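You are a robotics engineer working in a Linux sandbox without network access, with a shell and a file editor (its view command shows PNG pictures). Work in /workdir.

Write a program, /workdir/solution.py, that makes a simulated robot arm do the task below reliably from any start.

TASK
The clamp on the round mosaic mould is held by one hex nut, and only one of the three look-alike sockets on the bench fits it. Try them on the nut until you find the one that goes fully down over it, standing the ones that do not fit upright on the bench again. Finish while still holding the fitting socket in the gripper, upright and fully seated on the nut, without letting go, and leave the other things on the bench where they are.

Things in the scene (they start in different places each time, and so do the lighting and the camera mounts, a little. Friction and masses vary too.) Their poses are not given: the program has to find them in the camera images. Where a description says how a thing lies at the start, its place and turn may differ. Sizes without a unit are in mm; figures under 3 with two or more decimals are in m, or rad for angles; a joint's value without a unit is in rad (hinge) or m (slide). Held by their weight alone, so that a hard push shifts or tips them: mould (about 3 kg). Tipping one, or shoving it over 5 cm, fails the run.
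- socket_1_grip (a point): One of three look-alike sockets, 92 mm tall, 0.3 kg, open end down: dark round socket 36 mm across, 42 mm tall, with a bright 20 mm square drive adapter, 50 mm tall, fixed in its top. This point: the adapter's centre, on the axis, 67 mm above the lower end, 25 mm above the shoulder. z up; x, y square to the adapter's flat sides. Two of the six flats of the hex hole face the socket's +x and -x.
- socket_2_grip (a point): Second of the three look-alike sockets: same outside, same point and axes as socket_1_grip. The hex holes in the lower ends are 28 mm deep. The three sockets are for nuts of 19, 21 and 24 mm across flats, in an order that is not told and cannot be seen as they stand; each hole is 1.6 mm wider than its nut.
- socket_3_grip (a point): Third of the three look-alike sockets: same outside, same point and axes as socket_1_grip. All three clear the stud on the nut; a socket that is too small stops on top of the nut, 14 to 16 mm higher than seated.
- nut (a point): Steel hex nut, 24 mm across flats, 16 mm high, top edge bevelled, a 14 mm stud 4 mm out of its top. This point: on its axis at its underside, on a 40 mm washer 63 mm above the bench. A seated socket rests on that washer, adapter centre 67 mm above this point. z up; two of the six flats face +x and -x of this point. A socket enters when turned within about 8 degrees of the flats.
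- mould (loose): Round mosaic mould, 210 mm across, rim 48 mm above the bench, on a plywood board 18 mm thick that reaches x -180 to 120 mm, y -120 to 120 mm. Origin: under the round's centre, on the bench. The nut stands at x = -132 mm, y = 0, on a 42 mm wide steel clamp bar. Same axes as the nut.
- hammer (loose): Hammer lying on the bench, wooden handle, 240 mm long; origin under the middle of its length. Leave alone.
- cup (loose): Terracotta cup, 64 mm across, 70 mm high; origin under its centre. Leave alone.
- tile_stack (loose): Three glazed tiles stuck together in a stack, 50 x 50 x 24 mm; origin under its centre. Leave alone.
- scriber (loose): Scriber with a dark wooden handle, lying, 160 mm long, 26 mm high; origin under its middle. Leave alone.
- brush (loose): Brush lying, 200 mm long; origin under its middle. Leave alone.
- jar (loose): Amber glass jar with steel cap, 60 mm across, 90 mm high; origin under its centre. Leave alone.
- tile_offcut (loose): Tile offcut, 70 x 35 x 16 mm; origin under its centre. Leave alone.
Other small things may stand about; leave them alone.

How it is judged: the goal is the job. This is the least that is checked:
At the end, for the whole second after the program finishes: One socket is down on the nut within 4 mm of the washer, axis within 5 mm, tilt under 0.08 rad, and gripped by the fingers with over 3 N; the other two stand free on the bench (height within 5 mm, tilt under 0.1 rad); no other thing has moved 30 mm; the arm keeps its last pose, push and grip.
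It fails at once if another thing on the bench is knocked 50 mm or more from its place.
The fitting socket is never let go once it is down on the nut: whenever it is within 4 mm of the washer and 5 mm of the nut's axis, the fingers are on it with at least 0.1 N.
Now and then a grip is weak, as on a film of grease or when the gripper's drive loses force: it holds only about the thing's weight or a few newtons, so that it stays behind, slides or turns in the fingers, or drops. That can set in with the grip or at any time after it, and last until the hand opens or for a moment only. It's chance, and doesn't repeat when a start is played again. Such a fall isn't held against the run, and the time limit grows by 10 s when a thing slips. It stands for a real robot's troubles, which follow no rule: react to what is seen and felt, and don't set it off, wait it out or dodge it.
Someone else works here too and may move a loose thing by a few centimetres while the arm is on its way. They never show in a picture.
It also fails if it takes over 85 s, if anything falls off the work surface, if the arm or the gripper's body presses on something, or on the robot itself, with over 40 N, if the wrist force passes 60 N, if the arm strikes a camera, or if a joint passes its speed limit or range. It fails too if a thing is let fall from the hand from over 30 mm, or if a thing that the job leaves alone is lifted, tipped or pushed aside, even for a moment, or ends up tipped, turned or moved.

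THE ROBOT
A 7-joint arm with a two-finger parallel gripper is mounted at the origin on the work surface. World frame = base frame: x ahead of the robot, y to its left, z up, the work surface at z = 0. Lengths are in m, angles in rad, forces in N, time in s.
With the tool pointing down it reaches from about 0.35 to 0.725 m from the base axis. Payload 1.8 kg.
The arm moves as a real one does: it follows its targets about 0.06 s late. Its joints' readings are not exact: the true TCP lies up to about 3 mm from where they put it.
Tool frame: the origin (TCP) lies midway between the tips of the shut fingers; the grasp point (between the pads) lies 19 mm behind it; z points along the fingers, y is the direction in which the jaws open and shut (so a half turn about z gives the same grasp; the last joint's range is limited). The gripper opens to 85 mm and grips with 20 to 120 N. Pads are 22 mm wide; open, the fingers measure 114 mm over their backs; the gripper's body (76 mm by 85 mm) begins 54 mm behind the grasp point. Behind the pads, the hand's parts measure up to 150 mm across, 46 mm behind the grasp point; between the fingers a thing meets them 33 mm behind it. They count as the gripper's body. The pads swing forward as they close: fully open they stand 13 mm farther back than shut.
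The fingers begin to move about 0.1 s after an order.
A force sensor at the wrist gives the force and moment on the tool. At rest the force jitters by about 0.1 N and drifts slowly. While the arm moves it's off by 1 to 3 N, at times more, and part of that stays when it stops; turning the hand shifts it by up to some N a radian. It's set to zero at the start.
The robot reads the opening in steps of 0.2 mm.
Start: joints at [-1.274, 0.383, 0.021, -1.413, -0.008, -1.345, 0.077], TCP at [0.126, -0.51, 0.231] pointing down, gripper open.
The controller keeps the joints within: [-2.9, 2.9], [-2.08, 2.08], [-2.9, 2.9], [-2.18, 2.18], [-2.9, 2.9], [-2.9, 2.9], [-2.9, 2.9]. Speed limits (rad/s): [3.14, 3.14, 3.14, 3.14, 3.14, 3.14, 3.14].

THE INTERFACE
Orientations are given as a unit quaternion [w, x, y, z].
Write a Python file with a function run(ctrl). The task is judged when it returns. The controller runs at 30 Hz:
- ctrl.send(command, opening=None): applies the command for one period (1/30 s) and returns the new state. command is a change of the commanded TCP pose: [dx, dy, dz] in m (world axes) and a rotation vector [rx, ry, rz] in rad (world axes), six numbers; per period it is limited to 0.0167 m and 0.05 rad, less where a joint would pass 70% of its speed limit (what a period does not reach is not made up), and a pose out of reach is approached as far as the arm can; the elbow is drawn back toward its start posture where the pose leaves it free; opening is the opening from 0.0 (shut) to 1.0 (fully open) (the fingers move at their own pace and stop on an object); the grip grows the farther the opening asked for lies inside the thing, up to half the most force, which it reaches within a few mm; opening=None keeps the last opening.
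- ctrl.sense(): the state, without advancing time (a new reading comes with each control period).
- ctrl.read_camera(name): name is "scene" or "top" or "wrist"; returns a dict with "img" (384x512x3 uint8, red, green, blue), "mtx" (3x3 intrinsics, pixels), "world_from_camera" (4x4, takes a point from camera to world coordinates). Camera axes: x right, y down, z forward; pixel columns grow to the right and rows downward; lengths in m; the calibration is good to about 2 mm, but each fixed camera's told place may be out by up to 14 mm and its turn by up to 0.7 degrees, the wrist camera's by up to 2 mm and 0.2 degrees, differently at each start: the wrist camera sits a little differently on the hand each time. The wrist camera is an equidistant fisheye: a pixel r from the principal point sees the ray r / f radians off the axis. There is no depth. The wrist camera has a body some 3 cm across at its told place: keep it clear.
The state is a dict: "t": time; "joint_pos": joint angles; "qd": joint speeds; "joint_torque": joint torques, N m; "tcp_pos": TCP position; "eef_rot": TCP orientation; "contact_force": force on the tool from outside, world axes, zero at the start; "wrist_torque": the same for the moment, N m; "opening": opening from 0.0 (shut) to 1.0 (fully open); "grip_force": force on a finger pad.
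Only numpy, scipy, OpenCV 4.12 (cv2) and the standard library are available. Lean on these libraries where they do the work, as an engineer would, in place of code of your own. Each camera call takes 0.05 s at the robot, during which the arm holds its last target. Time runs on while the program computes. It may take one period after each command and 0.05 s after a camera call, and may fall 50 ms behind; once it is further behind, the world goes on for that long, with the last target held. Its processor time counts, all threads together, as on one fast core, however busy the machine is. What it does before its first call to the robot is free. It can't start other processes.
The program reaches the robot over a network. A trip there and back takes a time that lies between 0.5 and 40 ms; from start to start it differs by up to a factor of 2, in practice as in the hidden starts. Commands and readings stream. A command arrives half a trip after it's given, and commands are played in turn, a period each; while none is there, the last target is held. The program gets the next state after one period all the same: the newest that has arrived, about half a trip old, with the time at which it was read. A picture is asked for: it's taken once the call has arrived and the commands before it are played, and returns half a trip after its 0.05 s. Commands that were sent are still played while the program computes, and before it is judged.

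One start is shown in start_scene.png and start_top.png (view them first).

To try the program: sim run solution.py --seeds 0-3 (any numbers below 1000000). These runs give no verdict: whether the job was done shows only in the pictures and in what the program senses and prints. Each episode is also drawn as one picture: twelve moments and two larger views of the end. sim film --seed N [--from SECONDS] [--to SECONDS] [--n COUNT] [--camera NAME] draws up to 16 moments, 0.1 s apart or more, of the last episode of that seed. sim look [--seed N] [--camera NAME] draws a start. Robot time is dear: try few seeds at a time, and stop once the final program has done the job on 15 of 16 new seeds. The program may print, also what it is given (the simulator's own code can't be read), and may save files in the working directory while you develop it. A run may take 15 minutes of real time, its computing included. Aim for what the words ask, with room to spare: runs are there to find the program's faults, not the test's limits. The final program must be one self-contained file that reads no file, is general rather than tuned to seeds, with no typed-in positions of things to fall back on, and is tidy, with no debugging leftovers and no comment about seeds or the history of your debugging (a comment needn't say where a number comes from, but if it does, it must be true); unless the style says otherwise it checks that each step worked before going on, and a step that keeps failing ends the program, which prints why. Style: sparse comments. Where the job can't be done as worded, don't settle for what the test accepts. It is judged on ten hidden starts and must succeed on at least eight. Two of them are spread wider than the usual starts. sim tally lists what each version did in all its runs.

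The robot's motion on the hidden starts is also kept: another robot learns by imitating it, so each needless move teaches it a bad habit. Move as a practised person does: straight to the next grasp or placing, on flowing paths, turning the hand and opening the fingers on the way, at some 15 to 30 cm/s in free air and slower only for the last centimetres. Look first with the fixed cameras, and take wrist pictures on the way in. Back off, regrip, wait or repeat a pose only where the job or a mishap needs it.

View /workdir/start_scene.png

View /workdir/start_top.png

```bash
cd /workdir; ls -la; sim --help; sim run --help; sim film --help; sim look --help; nproc; python -c "import sys;print(sys.version)"; pip list 2>/dev/null
```

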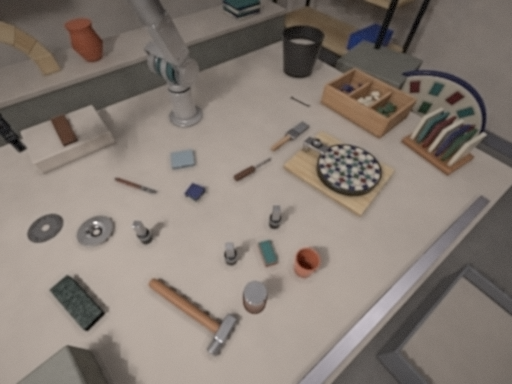

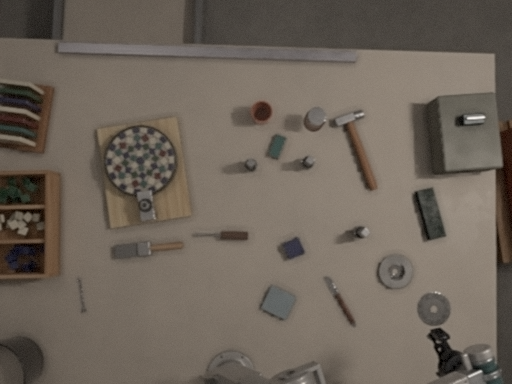

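```text
total 508
drwxr-xr-x  3 agent agent   4096 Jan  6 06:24 .
drwxr-xr-x 23 root  root    4096 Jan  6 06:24 ..
drwxr-xr-x  2 agent agent   4096 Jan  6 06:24 pics
-rw-r--r--  1 agent agent 251646 Jan  1  1970 start_scene.png
-rw-r--r--  1 agent agent 250126 Jan  1  1970 start_top.png
usage: sim [-h] {run,look,film,tally} ...

positional arguments:
  {run,look,film,tally}

options:
  -h, --help            show this help message and exit
usage: sim run [-h] [--seeds SEEDS] [--film] program

positional arguments:
  program

options:
  -h, --help     show this help message and exit
  --seeds SEEDS
  --film
usage: sim film [-h] [--seed SEED] [--from START] [--to STOP] [--n N]
                [--camera CAMERA]

options:
  -h, --help       show this help message and exit
  --seed SEED
  --from START
  --to STOP
  --n N
  --camera CAMERA
usage: sim look [-h] [--seed SEED] [--camera CAMERA]

options:
  -h, --help       show this help message and exit
  --seed SEED
  --camera CAMERA
4
3.13.15 (main, Aug  5 2026, 12:25:43) [GCC 15.3.0]
```

```bash
cd /workdir; mkdir -p data; cat > grab.py <<'E'
import numpy as np, pickle, time, os
def run(ctrl):
    s=ctrl.sense(); print(s)
    d={'s':s}
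    for n in ('scene','top','wrist'):
        d[n]=ctrl.read_camera(n); print(n,d[n]['mtx'],d[n]['world_from_camera'], ctrl.sense()['t'])
    k=len(os.listdir('data'))
    pickle.dump(d,open(f'data/g{k}_{int(time.time()*1000)%100000}.pkl','wb'))
E
sim run grab.py --seeds 0; ls data pics; sim look --seed 1; sim look --seed 1 --camera wrist; sim tally; python -c "import numpy,scipy,cv2;print(numpy.__version__,scipy.__version__,cv2.__version__)"
```

```text
seed 0: ran (1.49 s)
  peaks (forces smoothed over 0.04 s; joint_speed as a share of its limit): {'wrist_N': 0.06, 'joint_speed': 0.0}
  printed:
    {'t': 0.0, 'joint_pos': array([-1.27162687e+00,  3.83316089e-01,  2.60339282e-02, -1.41734067e+00,
           -1.27701764e-03, -1.34591885e+00,  7.20352540e-02]), 'qd': array([-0.0036382 , -0.00196356, -0.00309586, -0.00053854,  0.00688274,
            0.00508391,  0.00079064]), 'joint_torque': array([-2.00069271e-01, -2.23144265e+01, -7.75799809e-01,  7.41123428e+00,
           -4.62001405e-01, -6.32361592e-02,  8.64073338e-03]), 'tcp_pos': array([ 0.1305765 , -0.50672475,  0.22948551]), 'eef_rot': array([-4.88171319e-03,  7.90338828e-01, -6.12650468e-01,  3.31115308e-04]), 'contact_force': array([0., 0., 0.]), 'wrist_torque': array([-0.00376118, -0.00243287, -0.00565742]), 'grip_force': 0.0, 'opening': 0.9994730679156908}
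    scene [[265.5778006    0.         250.21671554]
     [  0.         265.5778006  188.8016583 ]
     [  0.           0.           1.        ]] [[ 0.61453541  0.6445247  -0.45490014  0.88739693]
     [ 0.78887924 -0.49916762  0.35847069 -0.33503581]
     [ 0.00397179 -0.57915421 -0.81520833  0.73822952]
     [ 0.          0.          0.          1.        ]] 0.0583
    top [[513.27801504   0.         254.89232242]
     [  0.         513.27801504 189.36659356]
     [  0.           0.           1.        ]] [[-1.30392733e-02 -9.96787559e-01  7.90223990e-02  4.17527197e-01]
     [-9.99914782e-01  1.29481080e-02 -1.66597358e-03 -5.13329653e-02]
     [ 6.37431184e-04 -7.90373880e-02 -9.96871449e-01  1.51933451e+00]
     [ 0.00000000e+00  0.00000000e+00  0.00000000e+00  1.00000000e+00]] 0.125
    wrist [[334.90596132   0.         255.98182852]
     [  0.         334.90596132 197.79535236]
     [  0.           0.           1.        ]] [[-0.96827512 -0.24230935 -0.06106943  0.12287544]
     [-0.24977282  0.93111422  0.26578157 -0.57729972]
     [-0.00753875  0.27260317 -0.96209702  0.37117334]
     [ 0.          0.          0.          1.        ]] 0.1833
1 run
data:
g0_75360.pkl

pics:
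picture: /workdir/pics/look_1.png
picture: /workdir/pics/look_2.png
version 1, grab.py: 1 runs, on seeds 0; peak wrist force 0 N, highest fall 0 mm, largest shift of a thing to be left alone 0 mm
The program as it stands hasn't run.
2.3.5 1.16.1 4.12.0
```

View /workdir/pics/look_1.png

View /workdir/pics/look_2.png

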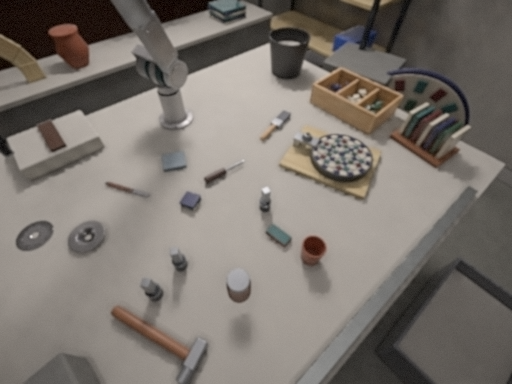

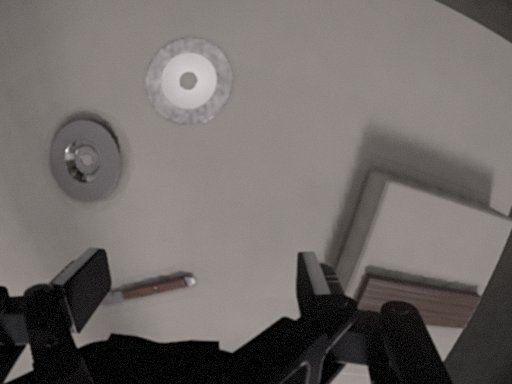

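```bash
cd /workdir; for s in 1 2 3 4 5 6 7 8 9 10 11 12; do f=$(sim look --seed $s --camera top | awk '{print $2}'); cp $f data/top_$s.png;  f=$(sim look --seed $s --camera scene | awk '{print $2}'); cp $f data/scene_$s.png; done
python -c "
import cv2,numpy as np
for c in ('top','scene'):
    im=[cv2.imread(f'data/{c}_{s}.png') for s in range(1,13)]
    cv2.imwrite(f'/tmp/{c}.png',np.vstack([np.hstack(im[i*3:i*3+3]) for i in range(4)]))
import pickle,glob
from scipy.spatial.transform import Rotation as R
d=pickle.load(open(glob.glob('data/g0*')[0],'rb'))
s=d['s'];T=np.eye(4);T[:3,:3]=R.from_quat(s['eef_rot'],scalar_first=True).as_matrix();T[:3,3]=s['tcp_pos']
np.set_printoptions(precision=4,suppress=True)
print(T);print(np.linalg.inv(T)@d['wrist']['world_from_camera'])
"
```

View /tmp/top.png

View /tmp/scene.png

```text
[[ 0.2493 -0.9684  0.0065  0.1306]
 [-0.9684 -0.2493  0.0073 -0.5067]
 [-0.0055 -0.0081 -1.      0.2295]
 [ 0.      0.      0.      1.    ]]
[[ 0.0005 -0.9636 -0.2674  0.0657]
 [ 1.      0.0003  0.0007  0.0239]
 [-0.0006 -0.2674  0.9636 -0.1422]
 [ 0.      0.      0.      1.    ]]
```

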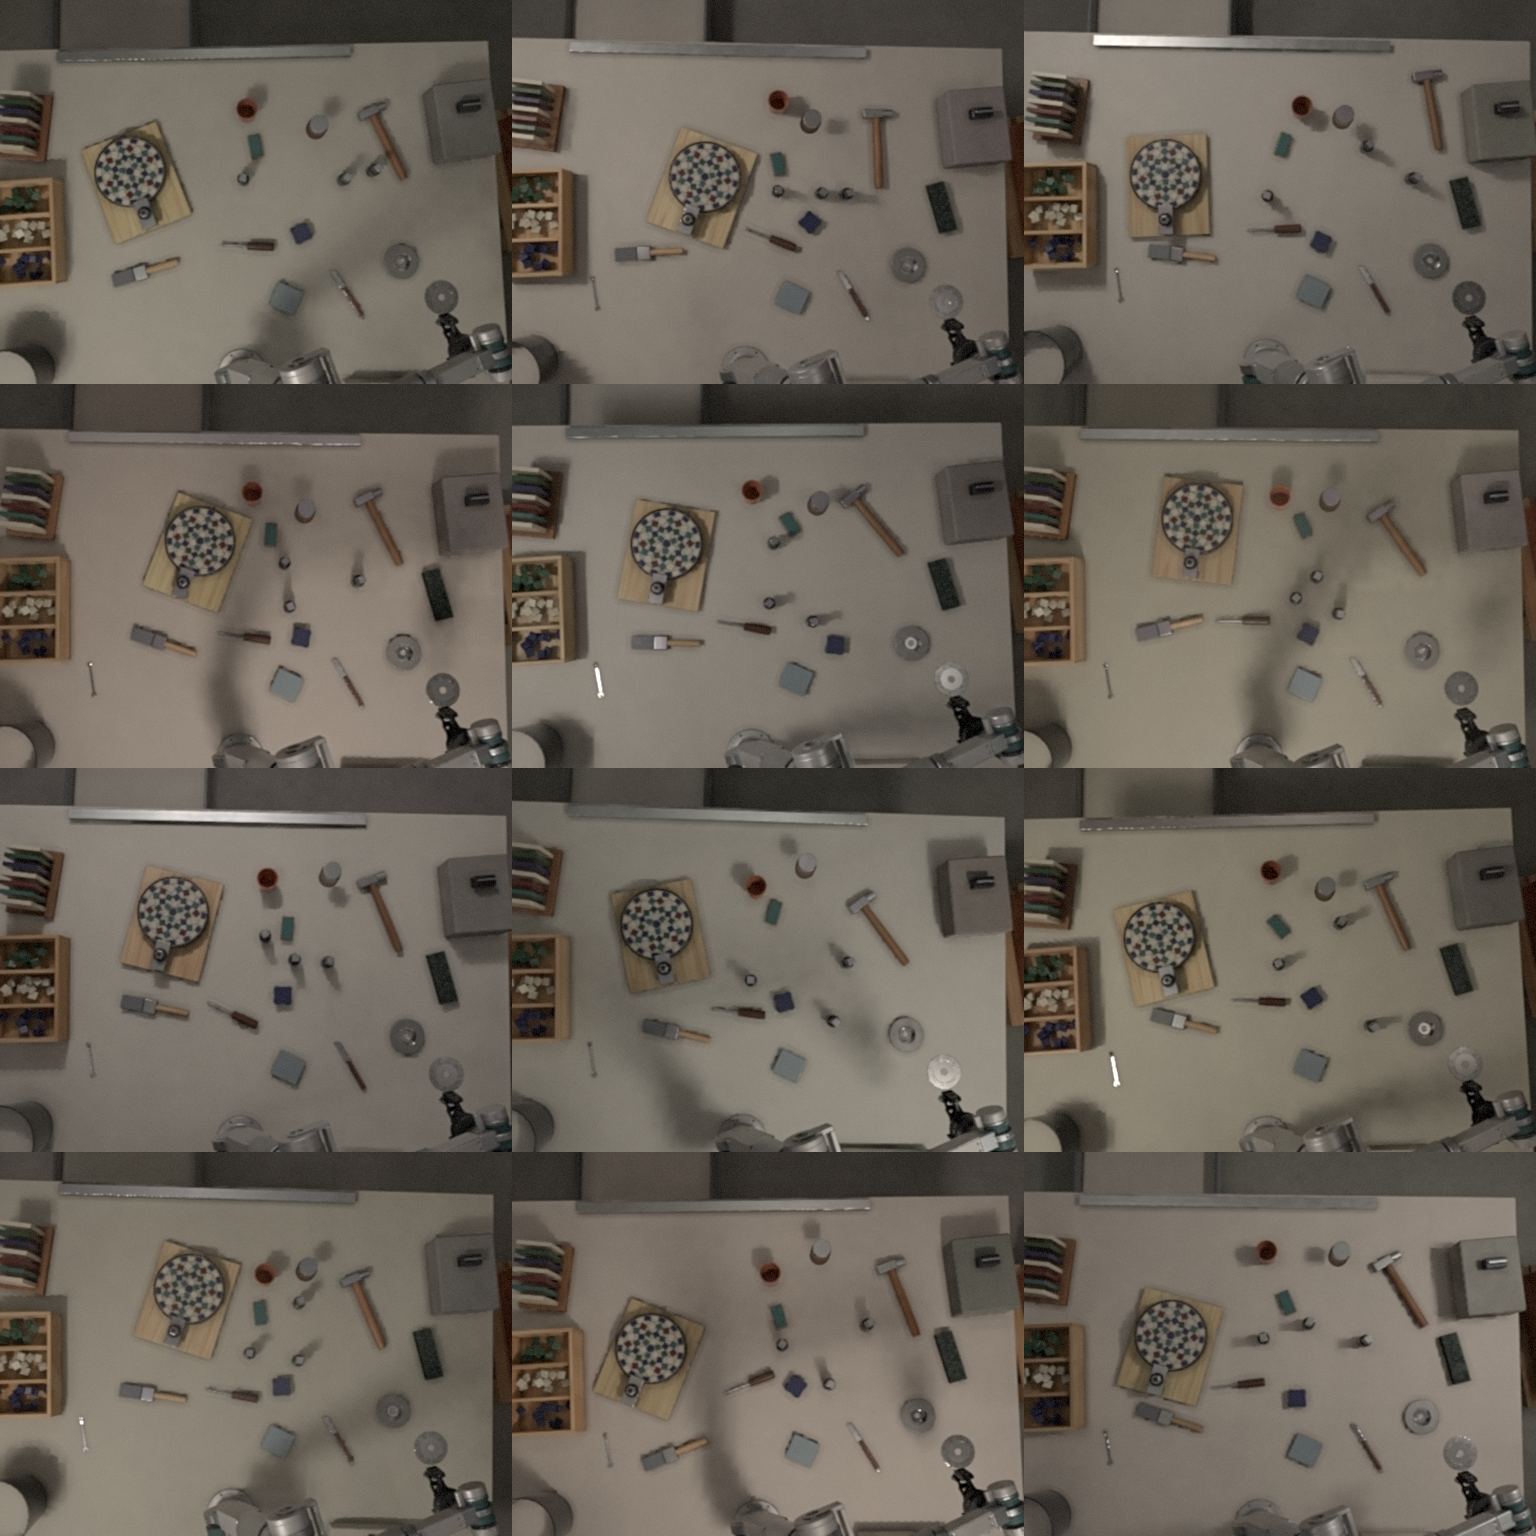

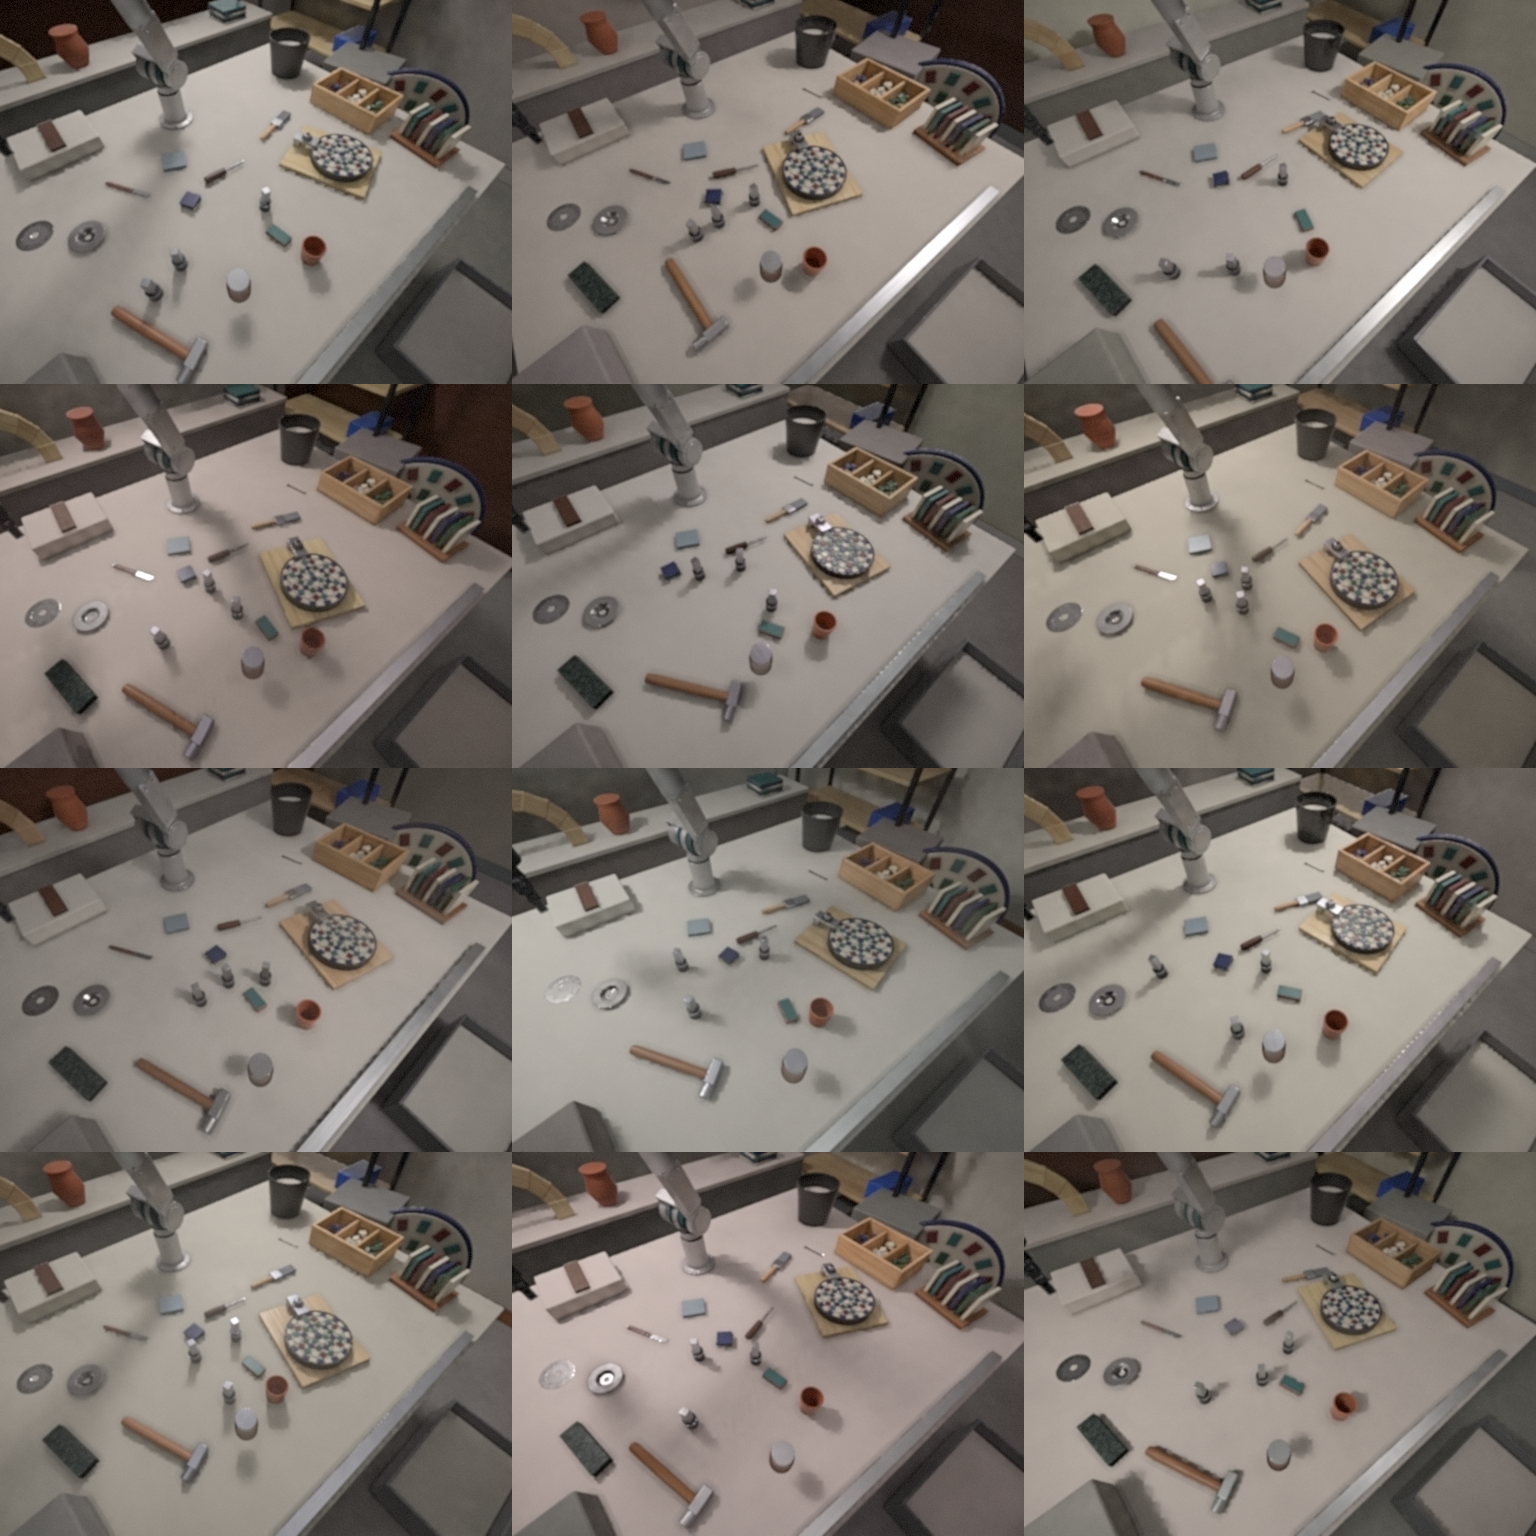

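```bash
cd /workdir; rm data/g0*; cat > grab.py <<'E'
import numpy as np, pickle, time, os
def run(ctrl):
    d={'s':ctrl.sense()}
    for n in ('scene','top','wrist'):
        d[n]=ctrl.read_camera(n)
    k=time.time_ns()%10**9
    pickle.dump(d,open(f'data/g_{k}.pkl','wb')); print(k)
E
sim run grab.py --seeds 0-7 | grep -v peaks; ls data; python -c "
import cv2,numpy as np
a=[cv2.resize(cv2.imread(f'data/top_{s}.png')[120:260,100:400],None,fx=3,fy=3,interpolation=cv2.INTER_CUBIC) for s in (1,4,6,8)]
b=[cv2.resize(cv2.imread(f'data/scene_{s}.png')[130:310,130:360],(640,420),interpolation=cv2.INTER_CUBIC) for s in (1,4,6,8)]
cv2.imwrite('/tmp/a.png',np.hstack([np.vstack(a),np.vstack(b)]))"
```

View /tmp/a.png

```text
seed 0: ran (1.49 s)
  printed:
    336572898
seed 1: ran (1.47 s)
  printed:
    410541883
seed 2: ran (1.48 s)
  printed:
    916539091
seed 3: ran (1.47 s)
  printed:
    365037278
seed 4: ran (1.48 s)
  printed:
    829193580
seed 5: ran (1.47 s)
  printed:
    217261552
seed 6: ran (1.47 s)
  printed:
    49305267
seed 7: ran (1.49 s)
  printed:
    169182275
8 run
g_169182275.pkl
g_217261552.pkl
g_336572898.pkl
g_365037278.pkl
g_410541883.pkl
g_49305267.pkl
g_829193580.pkl
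g_916539091.pkl
scene_1.png
scene_10.png
scene_11.png
scene_12.png
scene_2.png
scene_3.png
scene_4.png
scene_5.png
scene_6.png
scene_7.png
scene_8.png
scene_9.png
top_1.png
top_10.png
top_11.png
top_12.png
top_2.png
top_3.png
top_4.png
top_5.png
top_6.png
top_7.png
top_8.png
top_9.png
```

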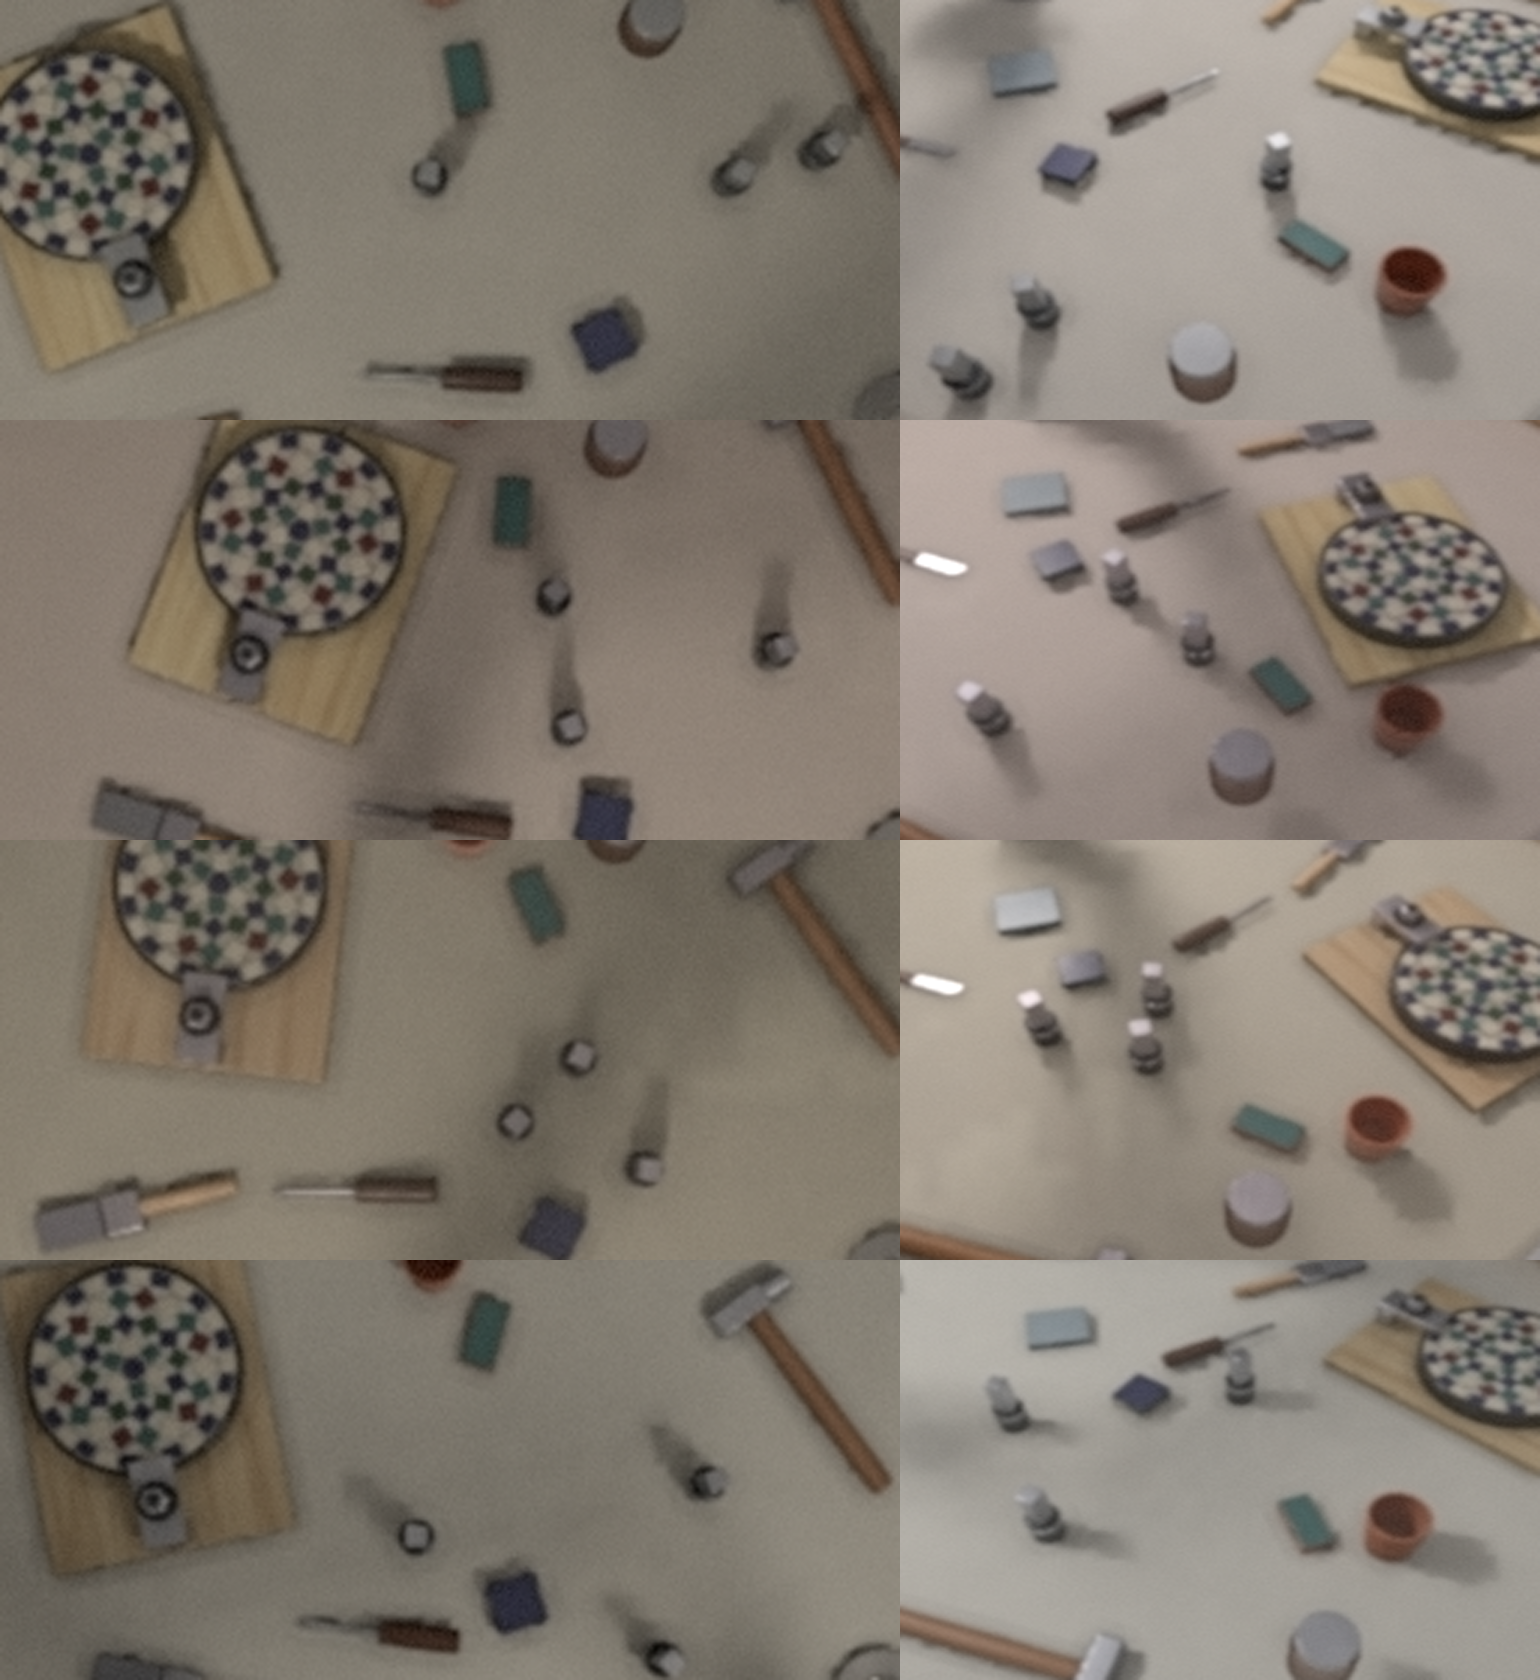

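```bash
cd /workdir; i=0; for k in 336572898 410541883 916539091 365037278 829193580 217261552 49305267 169182275; do mv data/g_$k.pkl data/g$i.pkl; i=$((i+1)); done
cat > coarse.py <<'E'
import cv2, numpy as np
cv2.setNumThreads(1)
class View:
    def __init__(self, shot, fisheye=False):
        self.rgb = shot["img"]
        self.grey = cv2.cvtColor(self.rgb, cv2.COLOR_RGB2GRAY).astype(np.float32)
        self.K = np.asarray(shot["mtx"], float)
        T = np.asarray(shot["world_from_camera"], float)
        self.R, self.eye = T[:3, :3], T[:3, 3]
        self.fisheye = fisheye
    def project(self, pts):
        c = (np.asarray(pts) - self.eye) @ self.R
        if self.fisheye:
            r = np.maximum(np.hypot(c[..., 0], c[..., 1]), 1e-9)
            k = np.arctan2(r, c[..., 2]) / r
        else:
            k = 1 / np.maximum(c[..., 2], 1e-3)
        return c[..., :2] * k[..., None] * self.K[[0, 1], [0, 1]] + self.K[:2, 2]
    def sample(self, pts, img=None):
        uv = self.project(pts).astype(np.float32)
        return cv2.remap(self.grey if img is None else img, uv, None, cv2.INTER_LINEAR, borderMode=cv2.BORDER_REPLICATE)
    def plan(self, corner, shape, step, z, img=None):
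        """rows along x, columns along y"""
        px=np.array([[0,0],[shape[1],0],[shape[1],shape[0]],[0,shape[0]]],np.float32)
        w=np.c_[corner+px[:,::-1]*step,np.full(4,z)]
        H=cv2.getPerspectiveTransform(px,self.project(w).astype(np.float32))
        return cv2.warpPerspective(self.grey if img is None else img,H,shape[::-1],flags=cv2.INTER_LINEAR|cv2.WARP_INVERSE_MAP,borderMode=cv2.BORDER_REPLICATE)

def ring(r, z, n=24, phase=0.):
    a = phase + np.arange(n) * 2 * np.pi / n
    return np.c_[r * np.cos(a), r * np.sin(a), np.full(n, z)]

def socket_template(view, xy, step, half):
    """How a socket at xy looks in the plan view at shoulder height."""
    up=4
    t=np.ones(((2*half+1)*up,)*2,np.float32)
    mask=np.zeros(t.shape,np.uint8)
    eye=view.eye-np.r_[xy,0]
    for pts,shade in ((np.r_[ring(.018,0),ring(.018,.042)],.3),(np.r_[ring(.0113,.042),ring(.0113,.092)],.7),(ring(.0113,.092),1.05)):
        q=eye[:2]+(pts[:,:2]-eye[:2])*((eye[2]-.042)/(eye[2]-pts[:,2:]))
        px=cv2.convexHull(np.round((q[:,::-1]/step+half+.5)*up-.5).astype(np.int32))
        cv2.fillConvexPoly(t,px,shade); cv2.fillConvexPoly(mask,px,1)
    t=cv2.GaussianBlur(cv2.resize(t,None,fx=1/up,fy=1/up,interpolation=cv2.INTER_AREA),(0,0),.003/step)
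    mask=cv2.dilate(mask[up//2::up,up//2::up].copy(),cv2.getStructuringElement(cv2.MORPH_ELLIPSE,(9,9)))
    return t,mask

STEP=.003; CORNER=np.array([.15,-.60]); SHAPE=(224,384)
def socket_map(view, half):
    tile=32
    shape=(SHAPE[0]+2*half,SHAPE[1]+2*half)
    plan=view.plan(CORNER-half*STEP,shape,STEP,.042)
    out=np.zeros(SHAPE,np.float32)
    for i in range(0,SHAPE[0],tile):
        for j in range(0,SHAPE[1],tile):
            t,m=socket_template(view,CORNER+STEP*(np.array([i,j])+tile/2),STEP,half)
            x,y,w,h=cv2.boundingRect(m)
            roi=plan[i+y:i+y+h+tile-1,j+x:j+x+w+tile-1]
            out[i:i+tile,j:j+tile]=cv2.matchTemplate(roi,t[y:y+h,x:x+w],cv2.TM_CCOEFF_NORMED)
    return out
E
cat > t1.py <<'E'
from coarse import *
import pickle,time
ims=[]
for s in range(8):
    d=pickle.load(open(f'data/g{s}.pkl','rb'))
    top,sc=View(d['top']),View(d['scene'])
    t=time.time();a=socket_map(top,16);b=socket_map(sc,36);print(time.time()-t)
    bd=cv2.dilate(b,cv2.getStructuringElement(cv2.MORPH_ELLIPSE,(25,25)))
    c=a+bd
    im=top.plan(CORNER,SHAPE,STEP,.042,top.rgb)[...,::-1].copy()
    for k in range(6):
        i,j=np.unravel_index(c.argmax(),c.shape);print(s,(CORNER+STEP*np.array([i,j])).round(3),'%.2f %.2f %.2f'%(c[i,j],a[i,j],bd[i,j]))
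        cv2.circle(c,(int(j),int(i)),14,-1,-1);cv2.circle(im,(int(j),int(i)),12,(0,255,0) if k<3 else (0,0,255))
    ims.append(im)
cv2.imwrite('/tmp/a.png',np.vstack([np.hstack(ims[:4]),np.hstack(ims[4:])]))
E
python t1.py
```

View /tmp/a.png

```text
0.1288158893585205
0 [ 0.576 -0.357] 1.71 0.86 0.85
0 [ 0.393 -0.255] 1.63 0.79 0.84
0 [ 0.444 -0.171] 1.61 0.72 0.89
0 [0.372 0.369] 1.45 0.67 0.78
0 [ 0.603 -0.429] 1.38 0.66 0.72
0 [ 0.789 -0.054] 1.30 0.64 0.66
0.10149025917053223
1 [ 0.573 -0.378] 1.70 0.83 0.87
1 [ 0.549 -0.291] 1.66 0.79 0.87
1 [0.558 0.006] 1.59 0.72 0.86
1 [ 0.768 -0.003] 1.46 0.70 0.77
1 [ 0.765 -0.261] 1.42 0.68 0.75
1 [ 0.618 -0.435] 1.34 0.53 0.81
0.10182762145996094
2 [ 0.534 -0.291] 1.69 0.82 0.87
2 [ 0.54  -0.084] 1.65 0.78 0.87
2 [ 0.741 -0.258] 1.47 0.72 0.75
2 [ 0.537 -0.216] 1.45 0.83 0.62
2 [ 0.81  -0.078] 1.37 0.64 0.74
2 [ 0.57  -0.399] 1.35 0.62 0.73
0.1012263298034668
3 [ 0.555 -0.438] 1.67 0.83 0.85
3 [ 0.492 -0.003] 1.66 0.77 0.90
3 [ 0.648 -0.3  ] 1.60 0.76 0.85
3 [ 0.66  -0.519] 1.40 0.68 0.71
3 [ 0.768 -0.093] 1.37 0.59 0.77
3 [ 0.672 -0.054] 1.32 0.58 0.74
0.0973958969116211
4 [ 0.51  -0.336] 1.72 0.85 0.87
4 [ 0.564 -0.117] 1.70 0.82 0.88
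4 [ 0.432 -0.132] 1.55 0.80 0.76
4 [ 0.774 -0.024] 1.41 0.71 0.70
4 [ 0.705 -0.168] 1.40 0.69 0.72
4 [ 0.675 -0.078] 1.39 0.66 0.73
0.09922170639038086
5 [ 0.612 -0.075] 1.61 0.73 0.88
5 [ 0.378 -0.183] 1.57 0.72 0.85
5 [ 0.768 -0.009] 1.48 0.70 0.78
5 [ 0.585 -0.447] 1.37 0.64 0.73
5 [ 0.381 -0.225] 1.35 0.50 0.85
5 [0.33 0.33] 1.34 0.58 0.76
0.09691166877746582
6 [ 0.42  -0.237] 1.68 0.84 0.84
6 [ 0.462 -0.111] 1.66 0.87 0.80
6 [ 0.528 -0.171] 1.66 0.90 0.76
6 [ 0.765 -0.057] 1.48 0.70 0.78
6 [ 0.744 -0.198] 1.36 0.67 0.69
6 [ 0.561 -0.486] 1.29 0.60 0.69
0.09866642951965332
7 [ 0.522 -0.246] 1.66 0.81 0.85
7 [ 0.597 -0.06 ] 1.66 0.82 0.84
7 [ 0.534 -0.147] 1.62 0.77 0.86
7 [ 0.642 -0.126] 1.40 0.66 0.74
7 [ 0.771 -0.057] 1.39 0.63 0.76
7 [ 0.582 -0.45 ] 1.34 0.62 0.72
```

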